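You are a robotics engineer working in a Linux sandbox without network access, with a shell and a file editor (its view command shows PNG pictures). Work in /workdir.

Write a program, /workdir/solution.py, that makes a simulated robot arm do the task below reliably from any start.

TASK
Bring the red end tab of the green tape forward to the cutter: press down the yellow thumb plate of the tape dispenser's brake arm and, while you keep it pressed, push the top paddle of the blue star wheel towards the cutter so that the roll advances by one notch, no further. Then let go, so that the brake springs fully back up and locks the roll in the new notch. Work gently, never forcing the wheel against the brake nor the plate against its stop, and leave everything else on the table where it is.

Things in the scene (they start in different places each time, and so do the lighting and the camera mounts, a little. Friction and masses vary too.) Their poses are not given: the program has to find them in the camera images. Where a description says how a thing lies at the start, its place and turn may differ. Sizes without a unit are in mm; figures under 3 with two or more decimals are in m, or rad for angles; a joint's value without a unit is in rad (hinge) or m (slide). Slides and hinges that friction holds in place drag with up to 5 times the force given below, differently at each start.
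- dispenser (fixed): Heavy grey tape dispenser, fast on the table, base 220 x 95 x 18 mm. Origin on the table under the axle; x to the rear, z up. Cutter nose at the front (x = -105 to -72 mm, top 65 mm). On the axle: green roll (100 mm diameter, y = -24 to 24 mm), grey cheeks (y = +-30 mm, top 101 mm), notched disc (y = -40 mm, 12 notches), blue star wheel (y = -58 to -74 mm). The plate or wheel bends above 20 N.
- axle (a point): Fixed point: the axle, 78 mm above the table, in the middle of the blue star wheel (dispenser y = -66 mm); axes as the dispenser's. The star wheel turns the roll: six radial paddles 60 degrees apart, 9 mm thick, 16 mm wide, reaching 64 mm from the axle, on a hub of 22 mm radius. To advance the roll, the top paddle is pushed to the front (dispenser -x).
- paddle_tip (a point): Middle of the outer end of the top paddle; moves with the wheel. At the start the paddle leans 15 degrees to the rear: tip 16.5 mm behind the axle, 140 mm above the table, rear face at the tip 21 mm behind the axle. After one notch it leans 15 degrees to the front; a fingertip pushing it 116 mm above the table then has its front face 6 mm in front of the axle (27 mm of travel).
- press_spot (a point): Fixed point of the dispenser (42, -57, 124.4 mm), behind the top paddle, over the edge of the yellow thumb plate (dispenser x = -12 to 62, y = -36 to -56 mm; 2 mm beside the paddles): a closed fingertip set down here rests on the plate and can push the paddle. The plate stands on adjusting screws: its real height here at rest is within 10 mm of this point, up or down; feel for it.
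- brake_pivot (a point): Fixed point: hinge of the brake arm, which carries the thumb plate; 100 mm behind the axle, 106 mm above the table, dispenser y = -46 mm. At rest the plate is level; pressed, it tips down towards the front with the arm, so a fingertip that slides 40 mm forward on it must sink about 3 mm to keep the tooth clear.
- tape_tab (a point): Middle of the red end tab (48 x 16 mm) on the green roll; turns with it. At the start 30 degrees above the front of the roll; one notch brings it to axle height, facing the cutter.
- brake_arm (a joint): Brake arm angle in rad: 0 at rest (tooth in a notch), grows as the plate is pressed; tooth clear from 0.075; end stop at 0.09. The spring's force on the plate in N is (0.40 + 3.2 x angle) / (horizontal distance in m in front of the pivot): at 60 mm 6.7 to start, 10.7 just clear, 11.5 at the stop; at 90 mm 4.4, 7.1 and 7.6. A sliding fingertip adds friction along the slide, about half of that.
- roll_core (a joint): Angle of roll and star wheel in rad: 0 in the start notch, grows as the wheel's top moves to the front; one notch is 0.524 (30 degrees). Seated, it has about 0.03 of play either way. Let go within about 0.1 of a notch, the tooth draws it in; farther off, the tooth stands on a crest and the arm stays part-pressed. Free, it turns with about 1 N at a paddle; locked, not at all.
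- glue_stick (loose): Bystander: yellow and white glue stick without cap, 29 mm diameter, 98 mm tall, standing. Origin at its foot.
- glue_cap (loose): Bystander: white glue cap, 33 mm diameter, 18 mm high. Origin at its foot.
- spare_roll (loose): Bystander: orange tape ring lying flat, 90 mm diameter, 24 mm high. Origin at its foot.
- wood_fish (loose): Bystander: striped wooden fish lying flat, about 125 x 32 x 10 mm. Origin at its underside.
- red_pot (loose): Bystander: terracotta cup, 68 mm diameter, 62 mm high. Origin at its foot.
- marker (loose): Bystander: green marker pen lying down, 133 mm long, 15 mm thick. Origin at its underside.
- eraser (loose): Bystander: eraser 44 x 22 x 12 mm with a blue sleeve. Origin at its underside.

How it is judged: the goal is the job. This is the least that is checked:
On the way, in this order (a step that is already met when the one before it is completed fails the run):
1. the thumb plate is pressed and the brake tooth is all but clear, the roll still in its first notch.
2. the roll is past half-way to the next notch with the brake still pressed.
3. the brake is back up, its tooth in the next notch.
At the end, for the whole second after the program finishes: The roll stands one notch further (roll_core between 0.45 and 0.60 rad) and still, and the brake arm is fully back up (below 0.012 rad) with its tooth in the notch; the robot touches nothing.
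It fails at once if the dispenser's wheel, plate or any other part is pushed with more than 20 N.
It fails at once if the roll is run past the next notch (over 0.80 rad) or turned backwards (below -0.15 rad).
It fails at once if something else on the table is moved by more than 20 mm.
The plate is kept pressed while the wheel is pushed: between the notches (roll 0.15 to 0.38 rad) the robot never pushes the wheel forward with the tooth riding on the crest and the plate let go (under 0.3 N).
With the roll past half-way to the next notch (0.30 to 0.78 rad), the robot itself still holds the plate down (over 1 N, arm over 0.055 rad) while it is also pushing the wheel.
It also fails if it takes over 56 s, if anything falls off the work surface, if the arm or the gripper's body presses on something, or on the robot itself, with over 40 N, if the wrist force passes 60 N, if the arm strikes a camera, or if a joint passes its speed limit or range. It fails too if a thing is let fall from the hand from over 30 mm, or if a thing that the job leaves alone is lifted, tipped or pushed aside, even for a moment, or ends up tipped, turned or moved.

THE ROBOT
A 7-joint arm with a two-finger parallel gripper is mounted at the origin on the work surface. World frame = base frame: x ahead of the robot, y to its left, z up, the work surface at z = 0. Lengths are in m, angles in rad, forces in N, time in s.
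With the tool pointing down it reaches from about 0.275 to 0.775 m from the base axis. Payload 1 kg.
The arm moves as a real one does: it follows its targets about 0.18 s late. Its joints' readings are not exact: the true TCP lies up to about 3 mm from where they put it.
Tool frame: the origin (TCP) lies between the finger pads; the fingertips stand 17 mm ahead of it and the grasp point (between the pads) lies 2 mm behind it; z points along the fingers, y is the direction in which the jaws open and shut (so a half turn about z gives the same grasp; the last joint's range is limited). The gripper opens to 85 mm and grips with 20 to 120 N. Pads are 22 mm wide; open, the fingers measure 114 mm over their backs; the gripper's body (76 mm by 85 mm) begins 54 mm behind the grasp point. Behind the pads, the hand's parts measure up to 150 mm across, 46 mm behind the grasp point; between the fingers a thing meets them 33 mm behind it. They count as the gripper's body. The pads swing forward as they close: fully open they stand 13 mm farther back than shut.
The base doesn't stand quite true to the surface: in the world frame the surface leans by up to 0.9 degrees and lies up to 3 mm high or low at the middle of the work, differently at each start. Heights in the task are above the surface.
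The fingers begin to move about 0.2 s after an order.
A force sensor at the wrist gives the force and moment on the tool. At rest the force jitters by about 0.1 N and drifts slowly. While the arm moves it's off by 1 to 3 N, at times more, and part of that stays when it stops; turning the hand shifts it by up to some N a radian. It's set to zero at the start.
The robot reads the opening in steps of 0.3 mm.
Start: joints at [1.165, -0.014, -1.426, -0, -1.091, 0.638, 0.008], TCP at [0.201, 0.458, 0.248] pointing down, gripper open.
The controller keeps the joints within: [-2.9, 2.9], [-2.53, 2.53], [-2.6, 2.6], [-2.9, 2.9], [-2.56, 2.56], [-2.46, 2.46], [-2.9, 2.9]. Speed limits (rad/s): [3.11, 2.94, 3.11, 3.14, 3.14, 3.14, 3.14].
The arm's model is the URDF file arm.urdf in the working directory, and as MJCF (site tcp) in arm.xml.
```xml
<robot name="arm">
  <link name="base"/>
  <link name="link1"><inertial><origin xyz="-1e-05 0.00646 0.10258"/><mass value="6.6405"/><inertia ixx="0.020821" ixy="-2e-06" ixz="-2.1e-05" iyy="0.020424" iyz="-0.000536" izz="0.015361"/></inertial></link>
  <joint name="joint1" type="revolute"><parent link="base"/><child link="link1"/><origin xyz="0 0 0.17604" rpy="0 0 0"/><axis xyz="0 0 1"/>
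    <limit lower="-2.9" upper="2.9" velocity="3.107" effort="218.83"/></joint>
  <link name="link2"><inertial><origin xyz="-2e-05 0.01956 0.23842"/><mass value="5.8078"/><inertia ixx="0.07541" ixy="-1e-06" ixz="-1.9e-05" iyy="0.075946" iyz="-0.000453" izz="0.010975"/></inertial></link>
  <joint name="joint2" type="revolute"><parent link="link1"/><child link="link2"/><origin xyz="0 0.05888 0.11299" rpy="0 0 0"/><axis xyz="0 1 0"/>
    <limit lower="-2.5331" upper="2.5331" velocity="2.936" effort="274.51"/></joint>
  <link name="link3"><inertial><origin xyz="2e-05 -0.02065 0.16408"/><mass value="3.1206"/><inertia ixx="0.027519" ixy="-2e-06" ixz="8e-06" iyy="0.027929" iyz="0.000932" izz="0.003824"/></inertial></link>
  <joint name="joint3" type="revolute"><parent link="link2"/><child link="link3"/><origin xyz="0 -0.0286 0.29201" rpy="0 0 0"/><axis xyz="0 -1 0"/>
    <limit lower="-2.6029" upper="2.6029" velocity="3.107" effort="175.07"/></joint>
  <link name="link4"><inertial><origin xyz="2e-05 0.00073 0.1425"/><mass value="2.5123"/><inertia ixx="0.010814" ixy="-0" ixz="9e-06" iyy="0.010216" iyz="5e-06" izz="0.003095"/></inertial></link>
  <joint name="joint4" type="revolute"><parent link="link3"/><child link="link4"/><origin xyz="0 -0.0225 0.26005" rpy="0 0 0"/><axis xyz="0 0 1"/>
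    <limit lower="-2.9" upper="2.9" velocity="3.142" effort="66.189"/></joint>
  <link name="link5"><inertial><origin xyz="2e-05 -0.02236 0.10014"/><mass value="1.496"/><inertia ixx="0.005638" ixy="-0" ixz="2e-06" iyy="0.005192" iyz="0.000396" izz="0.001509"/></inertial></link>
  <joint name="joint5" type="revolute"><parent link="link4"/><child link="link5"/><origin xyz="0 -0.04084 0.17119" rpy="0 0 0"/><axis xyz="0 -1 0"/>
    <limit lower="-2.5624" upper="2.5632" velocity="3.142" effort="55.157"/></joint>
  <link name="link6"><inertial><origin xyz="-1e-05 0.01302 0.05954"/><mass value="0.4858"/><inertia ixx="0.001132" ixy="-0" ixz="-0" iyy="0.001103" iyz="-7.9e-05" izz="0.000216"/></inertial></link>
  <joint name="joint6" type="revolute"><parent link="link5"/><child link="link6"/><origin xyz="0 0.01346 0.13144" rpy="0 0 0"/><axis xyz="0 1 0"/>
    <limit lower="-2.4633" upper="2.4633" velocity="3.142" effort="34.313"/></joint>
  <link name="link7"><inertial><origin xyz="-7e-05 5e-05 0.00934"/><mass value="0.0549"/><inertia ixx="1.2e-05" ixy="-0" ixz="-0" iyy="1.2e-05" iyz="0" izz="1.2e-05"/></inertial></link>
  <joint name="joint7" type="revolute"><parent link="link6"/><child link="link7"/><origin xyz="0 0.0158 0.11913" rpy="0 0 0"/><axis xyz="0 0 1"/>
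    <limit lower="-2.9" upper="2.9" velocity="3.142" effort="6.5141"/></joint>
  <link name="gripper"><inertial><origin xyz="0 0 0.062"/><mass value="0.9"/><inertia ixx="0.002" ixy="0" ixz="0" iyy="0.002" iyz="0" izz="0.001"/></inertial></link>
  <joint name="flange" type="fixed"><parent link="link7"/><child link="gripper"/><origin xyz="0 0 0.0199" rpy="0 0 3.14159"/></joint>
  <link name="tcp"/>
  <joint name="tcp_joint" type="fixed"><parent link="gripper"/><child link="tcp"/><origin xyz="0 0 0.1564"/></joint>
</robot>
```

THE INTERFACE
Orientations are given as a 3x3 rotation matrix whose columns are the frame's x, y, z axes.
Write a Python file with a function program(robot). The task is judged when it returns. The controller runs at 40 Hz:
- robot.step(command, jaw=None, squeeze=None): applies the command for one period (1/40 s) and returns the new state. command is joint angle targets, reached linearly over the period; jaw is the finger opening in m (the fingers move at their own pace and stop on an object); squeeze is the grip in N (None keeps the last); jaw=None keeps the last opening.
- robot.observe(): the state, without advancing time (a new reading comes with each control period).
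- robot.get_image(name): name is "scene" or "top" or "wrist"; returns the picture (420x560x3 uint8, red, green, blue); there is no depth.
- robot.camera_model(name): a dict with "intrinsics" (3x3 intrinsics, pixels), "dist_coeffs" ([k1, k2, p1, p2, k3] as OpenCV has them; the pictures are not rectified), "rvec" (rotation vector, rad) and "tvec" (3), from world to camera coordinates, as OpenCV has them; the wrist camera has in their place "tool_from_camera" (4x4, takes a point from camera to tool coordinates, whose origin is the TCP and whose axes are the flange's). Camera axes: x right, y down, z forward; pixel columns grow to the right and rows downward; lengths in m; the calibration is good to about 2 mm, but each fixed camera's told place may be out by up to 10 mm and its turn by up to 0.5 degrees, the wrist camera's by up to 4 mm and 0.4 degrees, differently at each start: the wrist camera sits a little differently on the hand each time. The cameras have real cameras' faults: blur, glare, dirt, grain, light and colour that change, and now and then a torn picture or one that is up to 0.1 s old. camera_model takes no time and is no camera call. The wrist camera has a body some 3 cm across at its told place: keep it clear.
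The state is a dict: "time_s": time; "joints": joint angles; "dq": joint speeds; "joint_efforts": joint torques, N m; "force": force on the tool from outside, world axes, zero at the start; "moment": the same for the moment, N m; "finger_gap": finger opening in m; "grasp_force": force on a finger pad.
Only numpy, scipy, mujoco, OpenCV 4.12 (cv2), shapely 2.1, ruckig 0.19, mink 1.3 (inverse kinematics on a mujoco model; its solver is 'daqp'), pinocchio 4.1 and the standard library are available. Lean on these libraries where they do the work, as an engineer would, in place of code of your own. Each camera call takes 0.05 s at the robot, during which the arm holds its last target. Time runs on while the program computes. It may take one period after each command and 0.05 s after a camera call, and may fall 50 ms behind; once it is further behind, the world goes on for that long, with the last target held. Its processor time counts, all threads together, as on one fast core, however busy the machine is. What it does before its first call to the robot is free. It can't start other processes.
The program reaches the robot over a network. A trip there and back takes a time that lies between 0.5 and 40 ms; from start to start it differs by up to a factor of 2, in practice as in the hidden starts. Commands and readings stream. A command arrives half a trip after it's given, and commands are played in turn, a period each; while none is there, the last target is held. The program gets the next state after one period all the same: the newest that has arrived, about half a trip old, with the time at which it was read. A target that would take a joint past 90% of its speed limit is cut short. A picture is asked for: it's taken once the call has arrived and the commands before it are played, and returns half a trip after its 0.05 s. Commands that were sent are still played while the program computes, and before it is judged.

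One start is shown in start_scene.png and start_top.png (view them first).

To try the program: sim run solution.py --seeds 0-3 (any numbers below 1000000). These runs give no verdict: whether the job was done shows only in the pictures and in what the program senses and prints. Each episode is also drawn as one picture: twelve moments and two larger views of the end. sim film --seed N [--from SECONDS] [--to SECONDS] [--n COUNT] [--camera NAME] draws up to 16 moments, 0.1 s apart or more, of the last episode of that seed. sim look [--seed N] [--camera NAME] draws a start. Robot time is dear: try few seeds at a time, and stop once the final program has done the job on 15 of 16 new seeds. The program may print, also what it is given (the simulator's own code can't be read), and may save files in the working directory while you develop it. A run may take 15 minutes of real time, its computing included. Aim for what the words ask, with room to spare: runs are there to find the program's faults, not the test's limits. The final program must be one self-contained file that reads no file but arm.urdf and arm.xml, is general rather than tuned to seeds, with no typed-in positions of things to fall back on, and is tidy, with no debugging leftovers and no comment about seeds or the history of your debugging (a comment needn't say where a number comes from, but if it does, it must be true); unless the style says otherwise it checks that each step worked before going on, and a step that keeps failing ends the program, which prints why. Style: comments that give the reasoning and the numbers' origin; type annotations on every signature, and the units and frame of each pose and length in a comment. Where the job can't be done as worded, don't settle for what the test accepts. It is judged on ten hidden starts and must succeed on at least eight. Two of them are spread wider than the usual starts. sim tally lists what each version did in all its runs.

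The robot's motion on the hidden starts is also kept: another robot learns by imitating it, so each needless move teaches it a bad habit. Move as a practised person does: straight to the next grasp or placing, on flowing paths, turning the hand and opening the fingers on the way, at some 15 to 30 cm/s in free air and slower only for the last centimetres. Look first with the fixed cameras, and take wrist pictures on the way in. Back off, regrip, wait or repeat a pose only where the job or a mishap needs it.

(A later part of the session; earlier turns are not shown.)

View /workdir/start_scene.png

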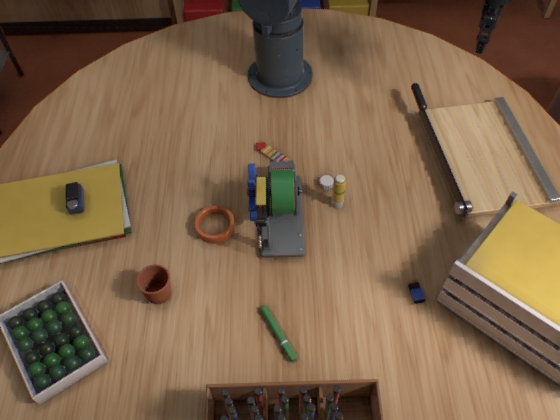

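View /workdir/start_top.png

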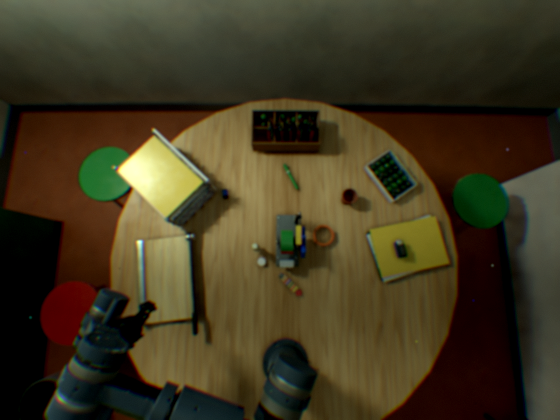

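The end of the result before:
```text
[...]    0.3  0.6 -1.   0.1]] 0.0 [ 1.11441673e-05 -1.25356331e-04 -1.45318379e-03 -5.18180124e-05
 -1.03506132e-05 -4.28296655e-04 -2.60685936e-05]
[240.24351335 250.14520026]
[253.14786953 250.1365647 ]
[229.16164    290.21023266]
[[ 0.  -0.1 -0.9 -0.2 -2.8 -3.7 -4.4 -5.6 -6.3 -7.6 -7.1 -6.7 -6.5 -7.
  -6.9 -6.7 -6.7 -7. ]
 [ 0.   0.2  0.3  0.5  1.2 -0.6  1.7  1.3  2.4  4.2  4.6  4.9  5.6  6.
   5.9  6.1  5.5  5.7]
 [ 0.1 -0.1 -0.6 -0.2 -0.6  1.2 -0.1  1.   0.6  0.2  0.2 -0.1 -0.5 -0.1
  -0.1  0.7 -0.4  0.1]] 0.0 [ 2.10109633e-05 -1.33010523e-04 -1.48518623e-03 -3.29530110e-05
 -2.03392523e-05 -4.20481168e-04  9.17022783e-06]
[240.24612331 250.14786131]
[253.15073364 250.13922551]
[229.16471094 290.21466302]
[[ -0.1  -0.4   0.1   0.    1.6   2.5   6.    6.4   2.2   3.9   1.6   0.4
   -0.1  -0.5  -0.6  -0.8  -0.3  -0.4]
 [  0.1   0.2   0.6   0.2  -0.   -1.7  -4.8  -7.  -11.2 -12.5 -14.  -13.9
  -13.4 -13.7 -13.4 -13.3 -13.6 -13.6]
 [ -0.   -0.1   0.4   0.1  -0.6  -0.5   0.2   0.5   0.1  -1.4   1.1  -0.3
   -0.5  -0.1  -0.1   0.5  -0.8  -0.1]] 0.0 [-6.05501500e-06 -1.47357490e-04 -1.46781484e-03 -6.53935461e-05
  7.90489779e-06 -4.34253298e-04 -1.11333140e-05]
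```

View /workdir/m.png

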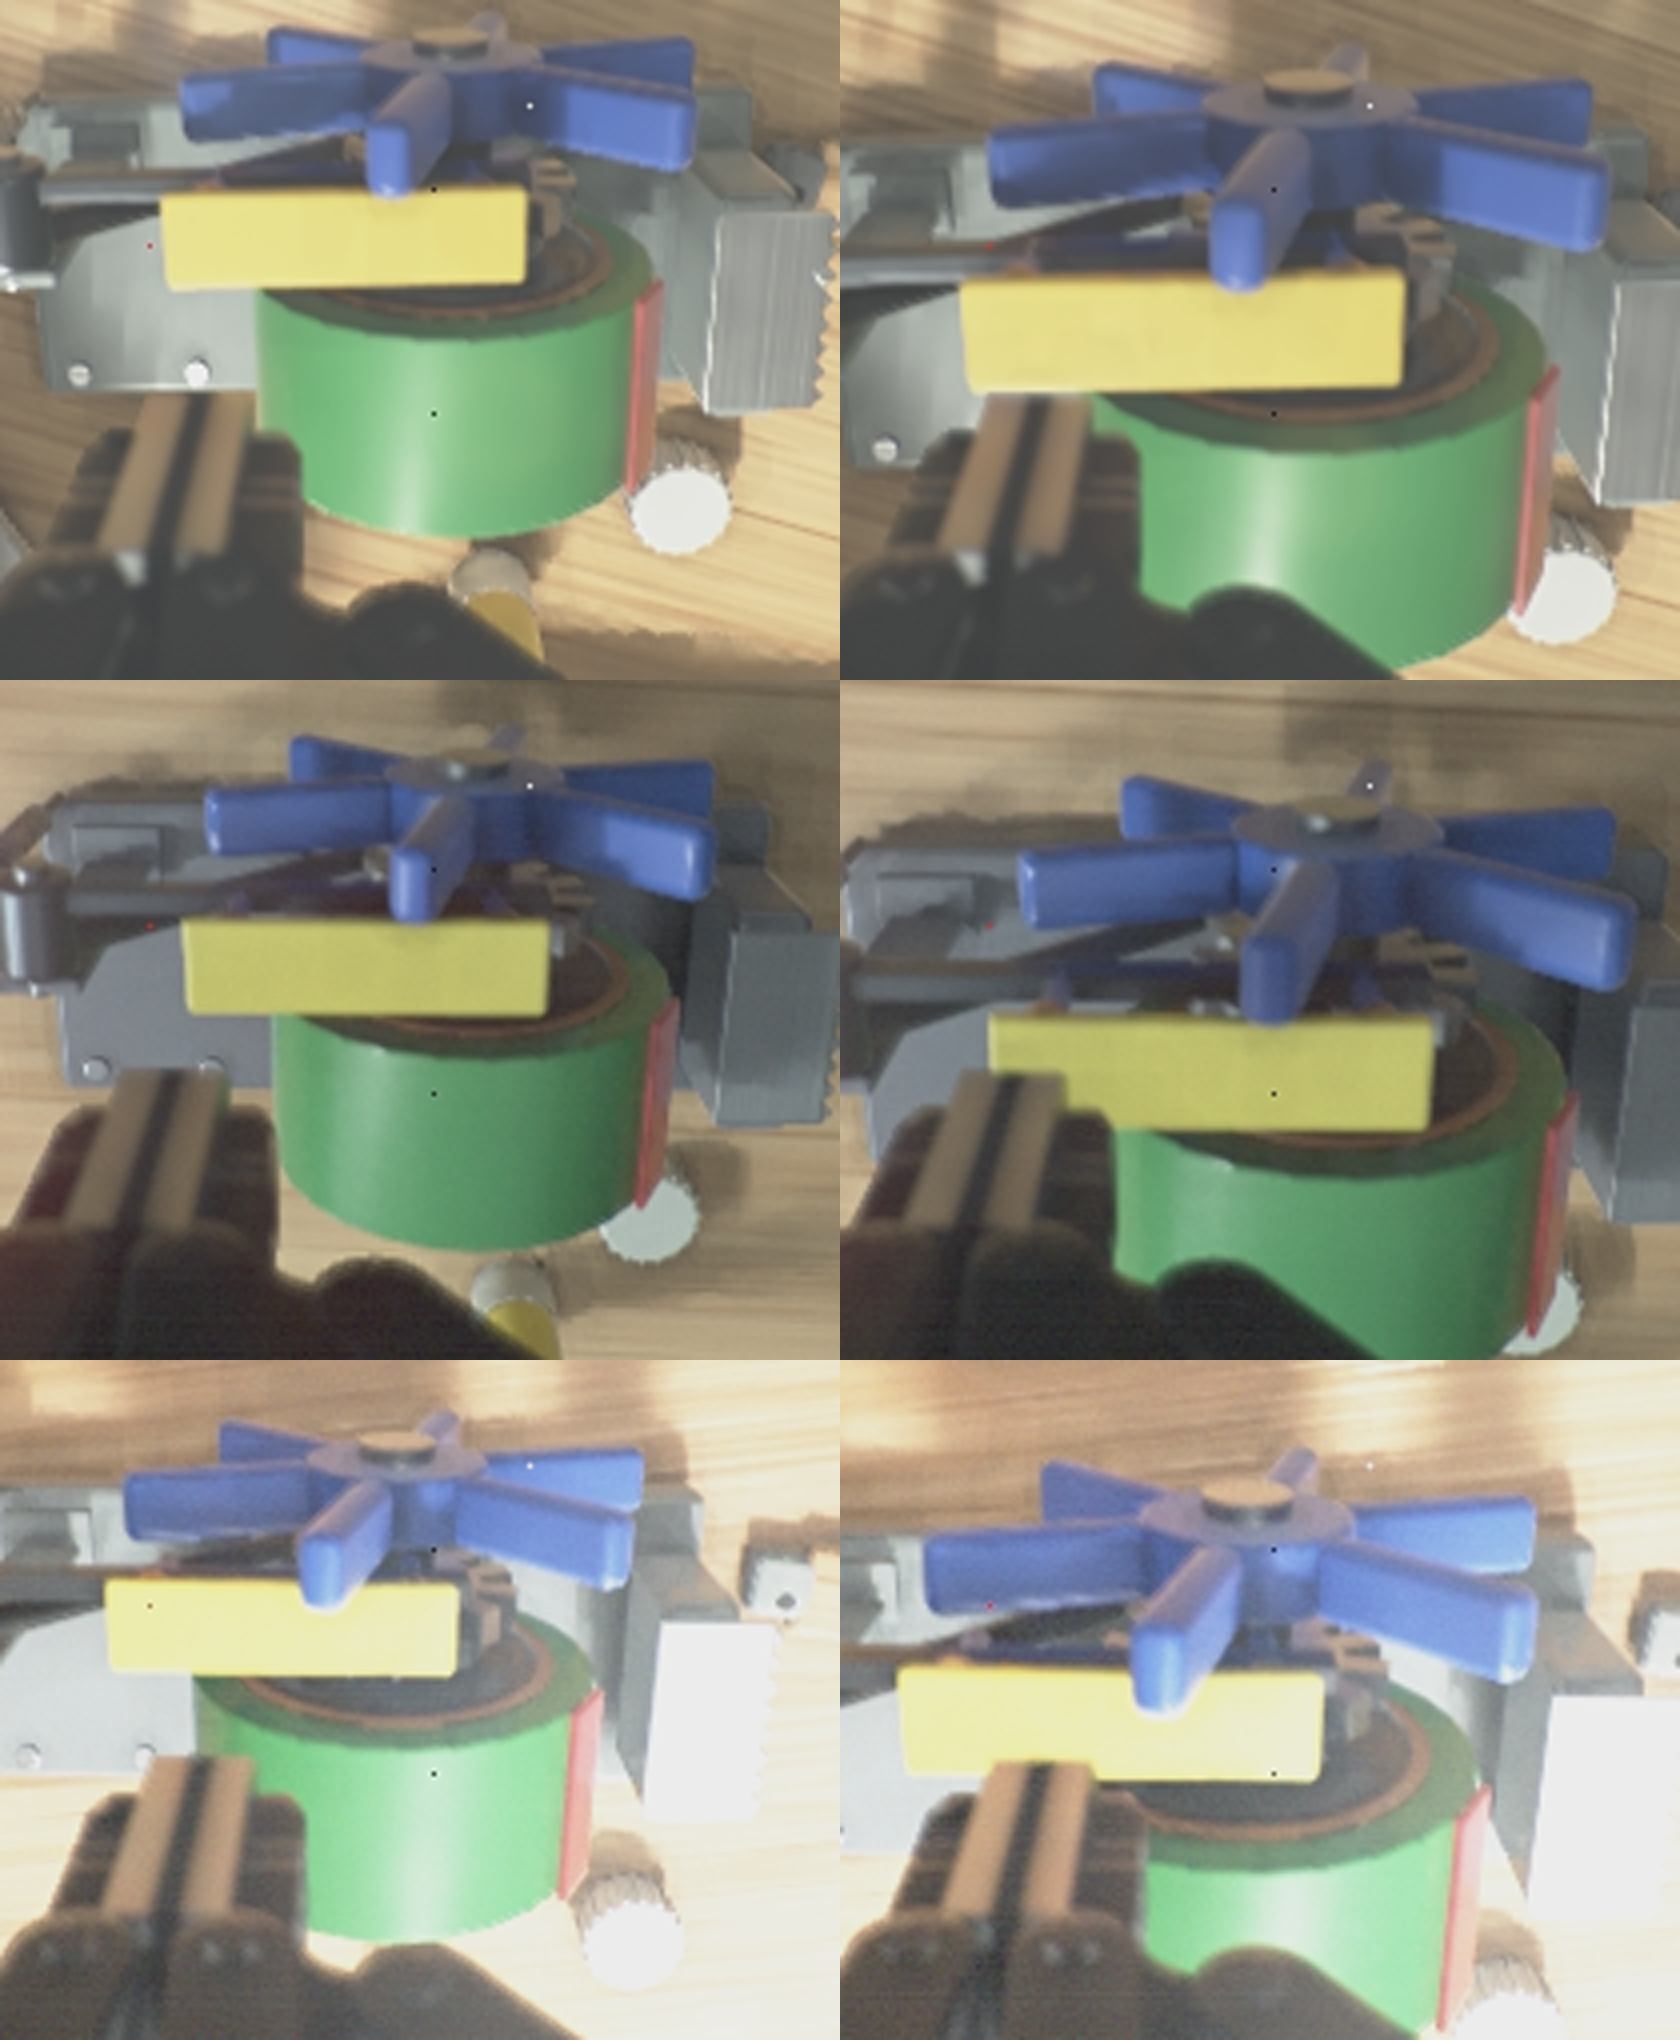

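```bash
cd /workdir; for s in $(seq 0 19); do f=$(sim look --seed $s --camera wrist | sed 's/picture: //'); cp $f d/lw_$s.png; done; python3 - <<'E'
import cv2,numpy as np
I=[cv2.imread(f'd/lw_{s}.png') for s in range(20)]
g=[cv2.cvtColor(i,cv2.COLOR_BGR2GRAY) for i in I]
for (x0,x1) in ((312,375),(110,168)):
  T=g[0][262:330,x0:x1]; o=[]
  for s in range(20):
    r=cv2.matchTemplate(g[s][242:350,x0-20:x1+20],T,cv2.TM_CCOEFF_NORMED); y,x=np.unravel_index(r.argmax(),r.shape); o.append((x-20,y-20))
  print(np.array(o).T,np.mean(o,0))
cv2.imwrite('m.png',np.vstack([np.hstack([cv2.resize(I[r*5+c][250:360,290:400],None,fx=3,fy=3,interpolation=cv2.INTER_CUBIC) for c in range(5)]) for r in range(4)]))
E
```

View /workdir/m.png

```text
[[  0  -9  -3  -2  -3  -2   1  -5  -6   0  -9  -2  -3   1  -1 -10  -4  -3
   -2  -8]
 [  0  -1   0  -4  -7 -14  -2  -4  -1  -5  -1   0  -5  -4  -1  -4   2  -7
    2  -3]] [-3.5  -2.95]
[[  0  -8   1  -3   0   0  -2  -5  -5   1  -5   2  -5   1   0 -11  -4  -6
   -2  -6]
 [  0  -3  -2  -5  -9 -13  -2  -4  -4  -6  -3  -2  -6  -5  -2  -6  -1  -9
   -1  -5]] [-2.85 -4.4 ]
```

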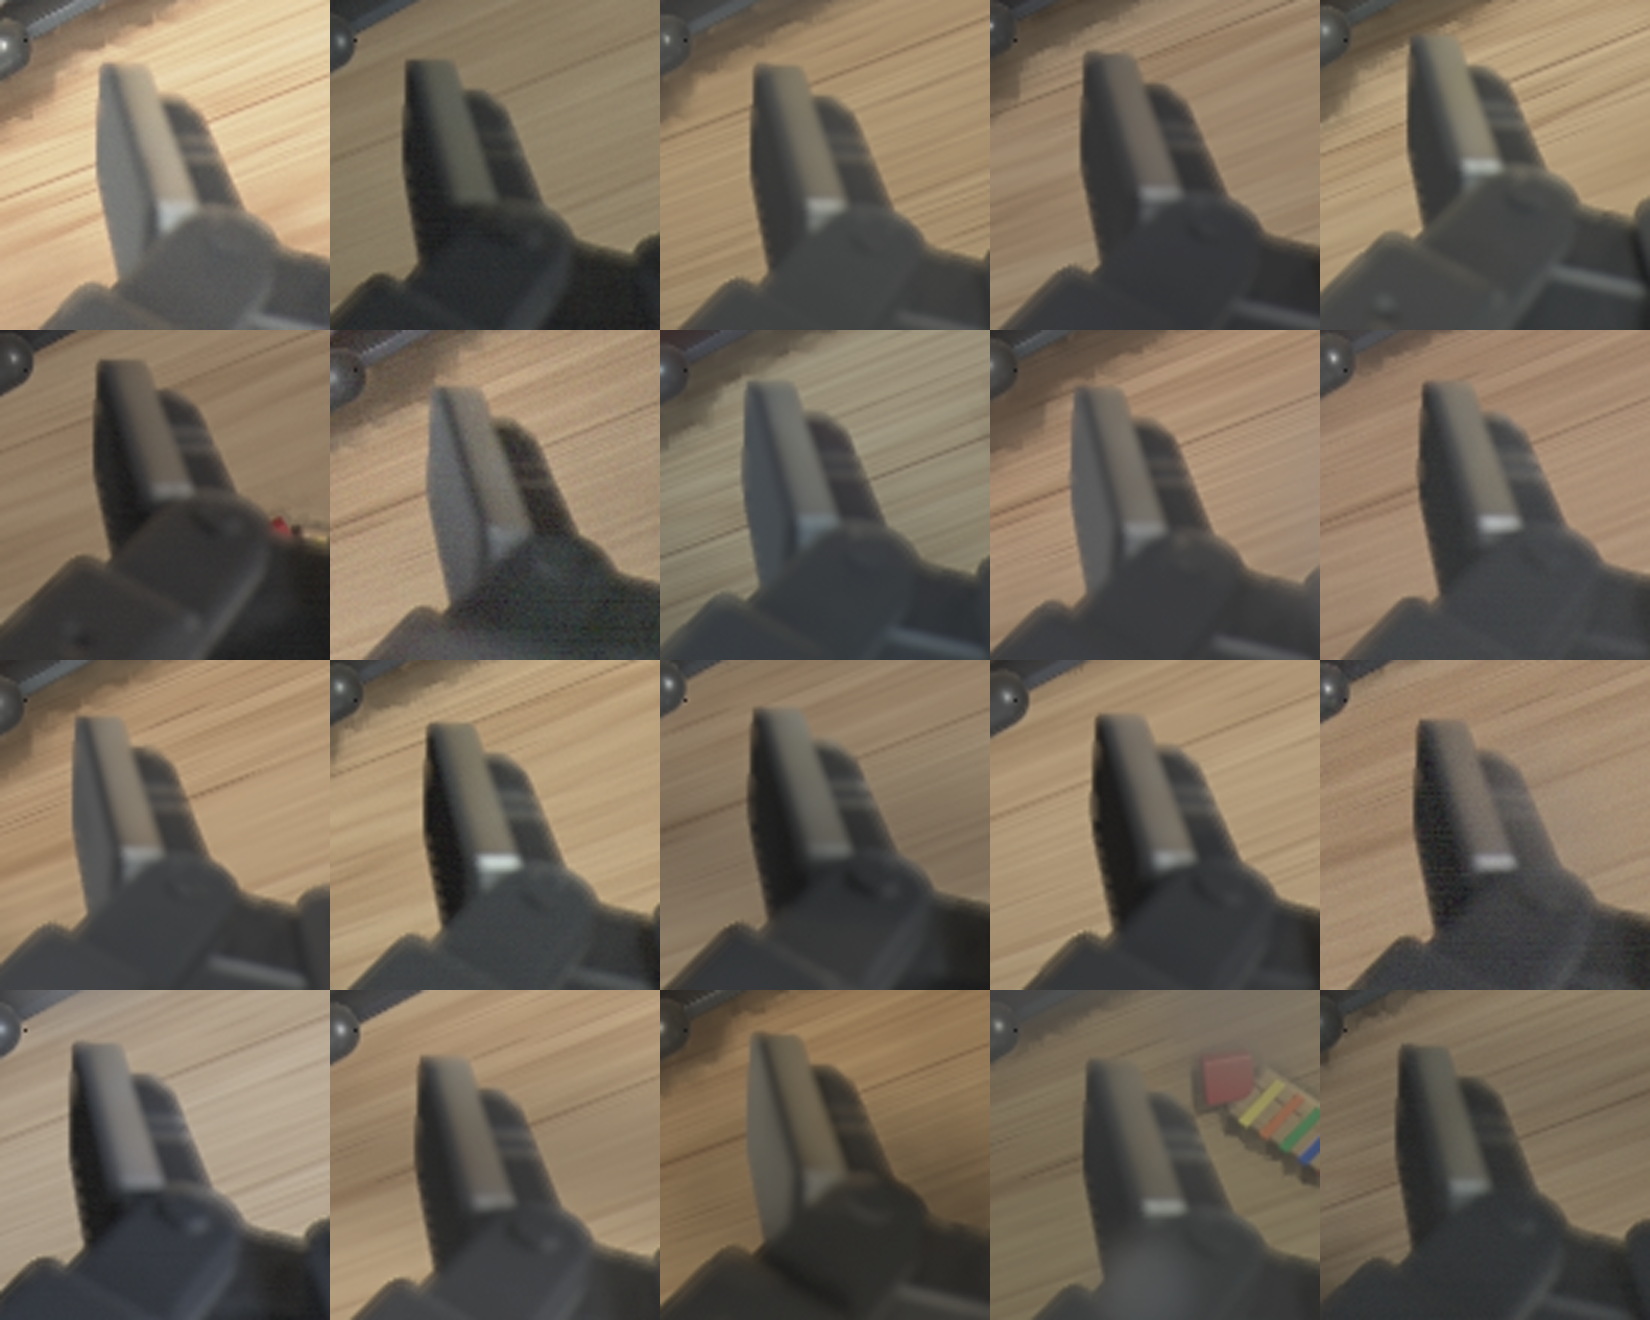

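```bash
cd /workdir; cat > vis.py <<'E'
from __future__ import annotations

import math
from dataclasses import dataclass
from typing import Any, Callable, Iterator

import cv2
import mink
import mujoco
import numpy as np
import ruckig
from scipy import ndimage
from scipy.spatial.transform import Rotation

Array = np.ndarray
cv2.setNumThreads(1)  # processor time counts for all threads together

# ---- The dispenser, from the task's description (m and rad, dispenser frame) ----
AXLE = np.array([0.0, -0.066, 0.078])      # middle of the star wheel
PADDLE_REACH = 0.064
PADDLE_HALF_THICK = 0.0045
PADDLE_HALF_WIDE = 0.008
PADDLE_LEAN = math.radians(15)             # top paddle's lean to the rear at the start
PADDLE_ROUNDING = 0.002                    # radius of the paddles' edges, judged from wrist pictures
HUB_RADIUS = 0.022
ROLL_RADIUS = 0.050
ROLL_HALF_WIDE = 0.024
PLATE_X = (-0.012, 0.062)
PLATE_Y = (-0.056, -0.036)
PLATE_Z = 0.1244                           # nominal top of the plate at rest
PIVOT = np.array([0.100, -0.046, 0.106])   # hinge of the brake arm
NOTCH = math.radians(30)

# The estimated state of the dispenser is a vector with these entries: its origin (m, world),
# its turn about the vertical (rad), the plate's height over nominal (m), the two joints (rad).
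X, Y, Z, YAW, RAISE, BRAKE, WHEEL = range(7)
BLUE, YELLOW, GREEN = range(3)


class Failure(Exception):
    """A step did not work and cannot be put right; the message says why."""


def turn_z(angle: float) -> Array:
    """Rotation matrix for `angle` (rad) about z."""
    c, s = math.cos(angle), math.sin(angle)
    return np.array([[c, -s, 0.0], [s, c, 0.0], [0.0, 0.0, 1.0]])


def tip_forward(angle: float) -> Array:
    """Rotation about the dispenser's -y (rad): both joints grow in this sense."""
    c, s = math.cos(angle), math.sin(angle)
    return np.array([[c, 0.0, -s], [0.0, 1.0, 0.0], [s, 0.0, c]])


def to_world(state: Array, points: Array) -> Array:
    """Points (m) from the dispenser frame to the world frame."""
    return points @ turn_z(state[YAW]).T + state[:3]


def to_dispenser(state: Array, points: Array) -> Array:
    """Points (m) from the world frame to the dispenser frame."""
    return (points - state[:3]) @ turn_z(state[YAW])


# ---------------------------------------- Seeing ----------------------------------------

@dataclass
class View:
    """A picture with the camera that took it."""
    image: Array             # RGB
    intrinsics: Array        # pixels
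    distortion: Array        # OpenCV's coefficients
    pose: Array              # 4x4, camera to world, m
    hidden: Array | None = None  # outline (pixels) of what the hand covers

    def project(self, points: Array) -> Array:
        """Pixels of world points (m) of any leading shape."""
        local = (points - self.pose[:3, 3]) @ self.pose[:3, :3]
        flat = local[..., :2] / local[..., 2:]
        r2 = (flat ** 2).sum(-1, keepdims=True)
        flat = flat * (1 + r2 * (self.distortion[0] + r2 * self.distortion[1]))  # radial only
        return flat * np.diag(self.intrinsics)[:2] + self.intrinsics[:2, 2]

    def rays(self, pixels: Array) -> Array:
        """Unit directions (world) of the lines of sight through N x 2 pixels."""
        flat = cv2.undistortPoints(pixels.reshape(-1, 1, 2).astype(float),
                                   self.intrinsics, self.distortion)[:, 0]
        rays = np.column_stack([flat, np.ones(len(flat))]) @ self.pose[:3, :3].T
        return rays / np.linalg.norm(rays, axis=1, keepdims=True)


def colour_maps(image: Array) -> tuple[Array, Array]:
    """How far each pixel is blue, yellow and green (3 x H x W), and its brightness (H x W).

    Differences between channels are blind to white glare, and they change evenly across a
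    blurred edge, so their steepest place is the true edge.
    """
    red, green, blue = cv2.split(cv2.GaussianBlur(image, (0, 0), 0.7).astype(np.float32))
    maps = np.stack([blue - np.maximum(red, green), np.minimum(red, green) - blue,
                     green - np.maximum(red, blue)])
    return maps, np.maximum(np.maximum(red, green), blue)


def marker_points() -> list[Array]:
    """Points (m, dispenser frame) on the upper side of the blue, yellow and green parts."""
    def on_wheel(angle: float, radius: float, y: float) -> list[float]:
        return [radius * math.sin(angle), y, AXLE[2] + radius * math.cos(angle)]

    return [np.array([on_wheel(PADDLE_LEAN + 2 * NOTCH * k, r, AXLE[1])
                      for k in range(-2, 2) for r in (0.035, 0.058)]),
            np.array([[x, np.mean(PLATE_Y), PLATE_Z]
                      for x in np.linspace(PLATE_X[0] + 0.003, PLATE_X[1] - 0.003, 7)]),
            np.array([on_wheel(a, ROLL_RADIUS, y)
                      for a in np.radians([-35, 0, 35, 70]) for y in (-0.018, 0.018)])]


def best_placing(view: View, likeness: Array, centre: Array, shifts: Array,
                 yaws: Array) -> tuple[float, Array]:
    """Try all `shifts` (m, in world x and y) of the state `centre` with all `yaws` (rad).

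    Returns the best score (0 to 1: how well the marker points hit their colours) and its state.
    """
    offsets = np.stack(np.meshgrid(shifts, shifts, [0.0]), -1).reshape(-1, 3) + centre[:3]
    turns = np.array([turn_z(yaw) for yaw in yaws])
    middle = centre[:3] + [0.0, 0.0, AXLE[2]]
    # The shifts are small against the camera's distance, so each one just slides the picture.
    slides = view.project(offsets + [0.0, 0.0, AXLE[2]]) - view.project(middle)
    height, width = likeness.shape[1:]
    score = np.zeros((len(offsets), len(yaws)))
    for colour, points in enumerate(marker_points()):
        pixels = view.project(np.einsum("tij,pj->tpi", turns, points) + centre[:3])
        u, v = (np.rint(pixels[None, ..., k] + slides[:, None, None, k]).astype(int) for k in (0, 1))
        score += likeness[colour, v.clip(0, height - 1), u.clip(0, width - 1)].mean(-1) / 3
    i, j = np.unravel_index(score.argmax(), score.shape)
    state = centre.copy()
    state[:3], state[YAW] = offsets[i], yaws[j]
    return float(score[i, j]), state


def colour_likeness(image: Array, blur: float) -> Array:
    """Soft masks (3 x H x W, 0 to 1) of blue, yellow and green; `blur` is in pixels."""
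    maps, brightness = colour_maps(image)
    maps /= brightness + 15.0  # the 15 grey levels keep the grain in dark places out
    # Wood is yellowish too, so yellow has to stand out from the picture's usual colour.
    floors = (0.05, float(np.median(maps[YELLOW, ::4, ::4])) + 0.03, 0.05)
    return np.stack([cv2.GaussianBlur(np.clip((m - floor) / 0.15, 0, 1), (0, 0), blur)
                     for m, floor in zip(maps, floors)])


def find_dispenser(view: View) -> tuple[float, Array]:
    """Search a fixed camera's whole picture; returns the score and the rough state."""
    likeness = colour_likeness(view.image, 1.0)
    count, _, stats, centres = cv2.connectedComponentsWithStats(
        (likeness[GREEN] > 0.5).astype(np.uint8))
    best = (0.0, np.zeros(7))
    for blob in range(1, count):
        ray = view.rays(centres[blob])[0]
        distance = (AXLE[2] + 0.01 - view.pose[2, 3]) / ray[2]  # the roll's seen side is over the axle
        area = stats[blob, cv2.CC_STAT_AREA] * (distance / view.intrinsics[0, 0]) ** 2  # m^2
        if distance < 0 or not 0.0015 < area < 0.012:  # the roll shows about 48 x 100 mm
            continue
        state = np.zeros(7)
        state[:2] = (view.pose[:3, 3] + distance * ray)[:2]
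        _, state = best_placing(view, likeness, state, np.linspace(-0.018, 0.018, 7),
                                np.radians(np.arange(-180, 180, 6)))
        found = best_placing(view, likeness, state, np.linspace(-0.006, 0.006, 7),
                             state[YAW] + np.radians(np.arange(-8, 9)))
        best = max(best, found, key=lambda item: item[0])
    return best


class Outline:
    """Fits the outlines of wheel, plate and roll to a picture."""

    def __init__(self) -> None:
        # Each edge sample: a point and a direction along its edge (m, dispenser frame, both
        # joints at 0, plate at nominal height), the colour, and the rounding radius.
        samples: list[tuple[Array, Array, int, float]] = []

        def add_line(a: Array, b: Array, colour: int, rounding: float) -> None:
            length = float(np.linalg.norm(b - a))
            for t in np.linspace(0, 1, max(2, round(length / 0.003)) + 2)[1:-1]:
                samples.append((a + t * (b - a), (b - a) / length, colour, rounding))

        paddles = ""
        # A rounded box is a smaller box grown by the rounding radius in every direction.
        hx, hy, top = np.array([PADDLE_HALF_THICK, PADDLE_HALF_WIDE, PADDLE_REACH]) - PADDLE_ROUNDING
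        ring = np.array([[hx, hy, top], [-hx, hy, top], [-hx, -hy, top], [hx, -hy, top]])
        for k in range(6):
            lean = PADDLE_LEAN + 2 * NOTCH * k
            turn = tip_forward(-lean)
            for a, b in zip(ring, np.roll(ring, 1, axis=0)):
                root = np.array([a[0], a[1], HUB_RADIUS + 0.003])
                add_line(AXLE + turn @ a, AXLE + turn @ b, BLUE, PADDLE_ROUNDING)
                add_line(AXLE + turn @ a, AXLE + turn @ root, BLUE, PADDLE_ROUNDING)
            x, _, z = turn @ [0.0, 0.0, top / 2]
            paddles += (f'<geom type="box" size="{hx} {hy} {top / 2}" pos="{x} 0 {z}" '
                        f'euler="0 {lean} 0"/>')
        corners = np.array([[PLATE_X[i], PLATE_Y[j], PLATE_Z] for i, j in ((0, 0), (1, 0), (1, 1), (0, 1))])
        for a, b in zip(corners, np.roll(corners, 1, axis=0)):
            add_line(a, b, YELLOW, 0.0)
        for angle in np.radians(np.arange(-28, 80, 4)):  # the roll's far rim, behind the red tab
            turn = tip_forward(-angle)
            samples.append((turn @ [0.0, ROLL_HALF_WIDE, ROLL_RADIUS] + [0.0, 0.0, AXLE[2]],
                            turn[:, 0], GREEN, 0.0))
        self.points, self.along, self.colour, self.rounding = map(np.array, zip(*samples))

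        # The same parts as solids, for MuJoCo's ray casting to tell what hides what.
        # The bodies are in the order of the colours.
        px, py, pz = corners.mean(0) - PIVOT
        self.model = mujoco.MjModel.from_xml_string(f"""
            <mujoco><compiler angle="radian"/><worldbody>
              <body pos="{AXLE[0]} {AXLE[1]} {AXLE[2]}"><joint axis="0 -1 0"/>{paddles}
                <geom type="cylinder" size="{HUB_RADIUS} {PADDLE_HALF_WIDE}" zaxis="0 1 0"/></body>
              <body pos="{PIVOT[0]} {PIVOT[1]} {PIVOT[2]}"><joint axis="0 -1 0"/>
                <joint type="slide" axis="0 0 1"/>
                <geom type="box" pos="{px} {py} {pz}"
                      size="{np.ptp(PLATE_X) / 2} {np.ptp(PLATE_Y) / 2} 0.0001"/></body>
              <body pos="0 0 {AXLE[2]}">
                <geom type="cylinder" size="{ROLL_RADIUS} {ROLL_HALF_WIDE}" zaxis="0 1 0"/></body>
            </worldbody></mujoco>""")
        self.data = mujoco.MjData(self.model)

    def place(self, state: Array, points: Array, colour: Array) -> Array:
        """Model points of the given colours (m, dispenser frame) in the world, for `state`."""
        placed = points.copy()
        wheel, plate = colour == BLUE, colour == YELLOW
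        placed[wheel] = (points[wheel] - AXLE) @ tip_forward(state[WHEEL]).T + AXLE
        placed[plate] = ((points[plate] + [0.0, 0.0, state[RAISE]] - PIVOT)
                         @ tip_forward(state[BRAKE]).T + PIVOT)
        return to_world(state, placed)

    def colours_at(self, view: View, state: Array, pixels: Array) -> Array:
        """The colour that the model shows at each pixel; -1 where it shows none."""
        self.data.qpos[:] = state[[WHEEL, BRAKE, RAISE]]
        mujoco.mj_kinematics(self.model, self.data)
        eye = to_dispenser(state, view.pose[:3, 3])
        hit, colours = np.zeros(1, np.int32), []
        for ray in view.rays(pixels) @ turn_z(state[YAW]):
            mujoco.mj_ray(self.model, self.data, eye, ray, None, 1, -1, hit)
            colours.append(self.model.geom_bodyid[hit[0]] - 1 if hit[0] >= 0 else -1)
        return np.array(colours)

    def visible(self, view: View, state: Array) -> tuple[Array, Array, Array]:
        """The samples on a part's seen outline: index, outward normal and rounding (pixels)."""
        placed = self.place(state, self.points, self.colour)
        pixels = view.project(placed)
        tangent = view.project(self.place(state, self.points + 0.001 * self.along, self.colour)) - pixels
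        normal = tangent[:, ::-1] * [1, -1] / np.linalg.norm(tangent, axis=1, keepdims=True)
        left, right = (self.colours_at(view, state, pixels + side * 0.3 * normal) == self.colour
                       for side in (1, -1))
        normal[left] *= -1
        index = np.flatnonzero(left != right)
        pixels, normal = pixels[index], normal[index]
        grow = (self.rounding[index] * view.intrinsics[0, 0]
                / ((placed[index] - view.pose[:3, 3]) @ view.pose[:3, 2]))
        # An edge needs some room before the next part of its colour, and must be clear of the hand.
        beyond = pixels + (2 * grow + 2.0)[:, None] * normal
        keep = self.colours_at(view, state, beyond) != self.colour[index]
        if view.hidden is not None:
            keep &= [cv2.pointPolygonTest(view.hidden, tuple(p), False) < 0 for p in pixels]
        return index[keep], normal[keep], grow[keep]

    def fit(self, view: View, prior: Array, sigma: Array, start: Array) -> tuple[Array, float]:
        """Refine `start`, believing `prior` to within `sigma` (all in the state's units).

        Returns the state and the share of the wheel's or the plate's outline, whichever is
        less, that lies within 1.5 pixels of an edge of its colour.
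        """
        maps, _ = colour_maps(view.image)
        state = start.copy()
        for span in (8.0, 4.0, 2.5):  # pixels searched to each side of the outline
            index, normal, grow = self.visible(view, state)
            points, colour = self.points[index], self.colour[index]
            if min((colour == BLUE).sum(), (colour == YELLOW).sum()) < 10:
                return state, 0.0

            def outline(trial: Array) -> Array:
                return view.project(self.place(trial, points, colour)) + grow[:, None] * normal

            # Along each normal, find where the part's colour falls off most steeply.
            pixels, steps = outline(state), np.arange(-span - 1, span + 1.1, 0.5)
            line = pixels[:, None] + steps[:, None] * normal[:, None]
            profile = ndimage.map_coordinates(
                maps, [np.broadcast_to(colour[:, None], line.shape[:2]), line[..., 1], line[..., 0]],
                order=1, mode="nearest")
            drop = profile[:, :-4] - profile[:, 4:]
            peak = drop.max(1, keepdims=True)
            near = np.abs(np.arange(drop.shape[1]) - drop.argmax(1)[:, None]) <= 3
            mass = np.maximum(drop - 0.6 * peak, 0) * near + 1e-9
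            edge = pixels + ((mass @ steps[2:-2]) / mass.sum(1))[:, None] * normal
            strong = peak[:, 0] > 6.0  # grey levels; the grain alone gives less

            def misfit(trial: Array) -> Array:
                return ((outline(trial) - edge) * normal).sum(1)

            # Gauss-Newton with Cauchy weights, which shed glints, dirt and stray edges.
            slopes = np.column_stack([(misfit(state + 1e-5 * e) - misfit(state)) / 1e-5 for e in np.eye(7)])
            for _ in range(4):
                error = misfit(state)
                weighted = slopes.T * (strong / (1 + (error / (0.3 * span)) ** 2))
                state = state - np.linalg.solve(weighted @ slopes + np.diag(sigma ** -2.0),
                                                weighted @ error + (state - prior) / sigma ** 2)
        good = strong & (np.abs(misfit(state)) < 1.5)
        self.dbg = (outline(state), edge, good, colour, misfit(state))
        return state, float(min(good[colour == BLUE].mean(), good[colour == YELLOW].mean()))


# The shut fingers as the wrist camera sees them, in pixels from the tip of the dark seam
# between the pads, traced from wrist pictures: the pads' bright sides, the dark backs, and
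# a generous outline of all that the hand hides.
PAD_SIDES = (((-12.5, 0), (-3, 0), (-15, 38), (-26, 38)), ((3, 0), (13.5, 0), (5.5, 38), (-6.5, 38)))
FINGER_BACKS = ((-12.5, 0), (13.5, 0), (13, 9), (22, 10), (26, 16), (26, 48), (-45, 48), (-36, 30),
                (-26, 11), (-16, 9))
HAND_OUTLINE = ((-17, -4), (18, -4), (30, 8), (31, 43), (62, 42), (200, 125), (200, 200), (-250, 200),
                (-250, 125), (-85, 40), (-48, 36), (-30, 6))
# The point of the seam in the middle of that pattern: in pixels from the tip, and in m in
# the tool frame (on the pads' side that faces the camera).
SEAM_PIXEL = np.array([-5.4, 19.0])
SEAM_POINT = np.array([0.010, 0.0, -0.003])


def find_fingertip(image: Array, expected: Array) -> tuple[float, Array]:
    """Match the shut fingers' pattern near the pixel `expected`; returns the match and the tip."""
    fine, origin, reach = 4, np.array([44, 6]), 20  # drawn 4 times finer; all else in pixels
    canvas = np.full((52 * fine, 76 * fine), 0.7, np.float32)
    for shade, shape in ((0.0, FINGER_BACKS), (1.0, PAD_SIDES[0]), (1.0, PAD_SIDES[1])):
        cv2.fillPoly(canvas, [np.rint((np.array(shape) + origin + 0.5) * fine - 0.5).astype(np.int32)], shade)
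    pattern = cv2.GaussianBlur(cv2.resize(canvas, (76, 52), interpolation=cv2.INTER_AREA), (0, 0), 1.0)
    left, top = np.rint(expected).astype(int) - origin - reach
    window = image[top:top + 52 + 2 * reach, left:left + 76 + 2 * reach].astype(np.float32)
    window = np.log(cv2.GaussianBlur(window.mean(2), (0, 0), 0.7) + 10.0)
    # Only the fine detail is compared, since what lies behind the fingers may have any shade.
    window, pattern = (a - cv2.GaussianBlur(a, (0, 0), 3.0) for a in (window, pattern))
    match = cv2.matchTemplate(window, pattern, cv2.TM_CCOEFF_NORMED)
    match = cv2.resize(match, None, fx=fine, fy=fine, interpolation=cv2.INTER_CUBIC)
    _, score, _, place = cv2.minMaxLoc(match)
    return float(score), (np.array(place) + 0.5) / fine - 0.5 + origin + [left, top]
E
cat > t1.py <<'E'
exec(open('vis.py').read())
import pickle,glob,time
np.set_printoptions(precision=4,suppress=True,linewidth=170)
def fixed(im,c):
    T=np.eye(4);R=cv2.Rodrigues(c['rvec'])[0];T[:3,:3]=R.T;T[:3,3]=-R.T@c['tvec'];return View(im,c['intrinsics'],c['dist_coeffs'],T)
O=Outline(); rows=[]
for f in sorted(glob.glob('d/start_*')):
    o=pickle.load(open(f,'rb'))
    for n in('scene','top'):
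        t=time.time(); print(n,find_dispenser(fixed(*o[n])),time.time()-t)
for f in sorted(glob.glob('d/hov_*')):
    o=pickle.load(open(f,'rb')); sc,s0=find_dispenser(fixed(*o['scene'])); c=o['wc']; row=[]; print(s0)
    for im,T in o['w']:
        t=time.time()
        m,tip=find_fingertip(im,np.array([240,254]))
        v=View(im,c['intrinsics'],c['dist_coeffs'],T@c['tool_from_camera'],(np.array(HAND_OUTLINE)+tip).astype(np.float32))
        t1=time.time()
        sc,s=best_placing(v,colour_likeness(im,2.),s0,np.linspace(-.027,.027,19),s0[YAW]+np.radians(np.arange(-8,9,2)))
        t2=time.time()
        s,q=O.fit(v,s0,np.array([.02,.02,.005,.1,.006,1e-4,.02]),s)
        print(round(m,2),tip,round(sc,2),s,round(q,2),np.diff([t,t1,t2,time.time()]),O.dbg[4][O.dbg[2]].std())
        z=cv2.resize(im[160:330,190:400,::-1],None,fx=4,fy=4,interpolation=cv2.INTER_CUBIC)
        P=lambda p:tuple(np.rint((p-[190,160]+.5)*4-.5).astype(int))
        for p,e,g in zip(*O.dbg[:3]): cv2.circle(z,P(p),2,(0,0,255) if g else (0,0,0),-1)
        for sh in (*PAD_SIDES,FINGER_BACKS,HAND_OUTLINE): cv2.polylines(z,[np.array([P(np.array(p)+tip) for p in sh])],True,(255,255,0))
        row.append(z)
    rows.append(np.hstack(row))
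cv2.imwrite('m.png',np.vstack(rows))
E
python3 t1.py
```

View /workdir/m.png

```text
scene (0.9562815129756927, array([0.5466, 0.2321, 0.    , 0.2967, 0.    , 0.    , 0.    ])) 0.1391916275024414
top (0.9236751198768616, array([0.5542, 0.2254, 0.    , 0.3491, 0.    , 0.    , 0.    ])) 0.03125905990600586
scene (0.9530230462551117, array([ 0.575 , -0.0847,  0.    ,  0.0873,  0.    ,  0.    ,  0.    ])) 0.023958206176757812
top (0.8654394596815109, array([ 0.5519, -0.073 ,  0.    ,  0.0873,  0.    ,  0.    ,  0.    ])) 0.023960590362548828
scene (0.9907203018665314, array([ 0.5966,  0.0285,  0.    , -0.0873,  0.    ,  0.    ,  0.    ])) 0.02404642105102539
top (0.9119997918605804, array([ 0.6101,  0.0281,  0.    , -0.1571,  0.    ,  0.    ,  0.    ])) 0.019515514373779297
[0.5466 0.2321 0.     0.2967 0.     0.     0.    ]
0.64 [239.125 259.625] 0.96 [ 0.5433  0.2239  0.002   0.33    0.0021 -0.      0.0009] 0.94 [0.0299 0.0127 0.0295] 0.6649968976202296
0.57 [239.125 259.375] 0.88 [ 0.5436  0.2242  0.0013  0.3268  0.0025 -0.      0.001 ] 0.79 [0.0047 0.0563 0.0303] 0.7114183736232788
[ 0.575  -0.0847  0.      0.0873  0.      0.      0.    ]
0.72 [232.125 257.625] 0.98 [ 0.5647 -0.0841  0.0012  0.0488  0.0063 -0.     -0.0133] 0.99 [0.0045 0.012  0.0337] 0.46330510069107095
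0.72 [231.875 258.375] 0.87 [ 0.5646 -0.0841  0.0012  0.0493  0.0061 -0.     -0.0091] 0.96 [0.0057 0.0114 0.0199] 0.6958859005666129
[ 0.5966  0.0285  0.     -0.0873  0.      0.      0.    ]
0.74 [240.375 259.625] 0.64 [ 0.6049  0.0288  0.0041 -0.1227 -0.0061 -0.     -0.0006] 0.65 [0.0035 0.0109 0.0247] 0.5990744370071064
0.67 [240.125 260.625] 0.52 [ 0.6047  0.0286  0.0052 -0.123  -0.0083 -0.      0.0005] 0.5 [0.0033 0.0109 0.0235] 0.7201683768314127
```

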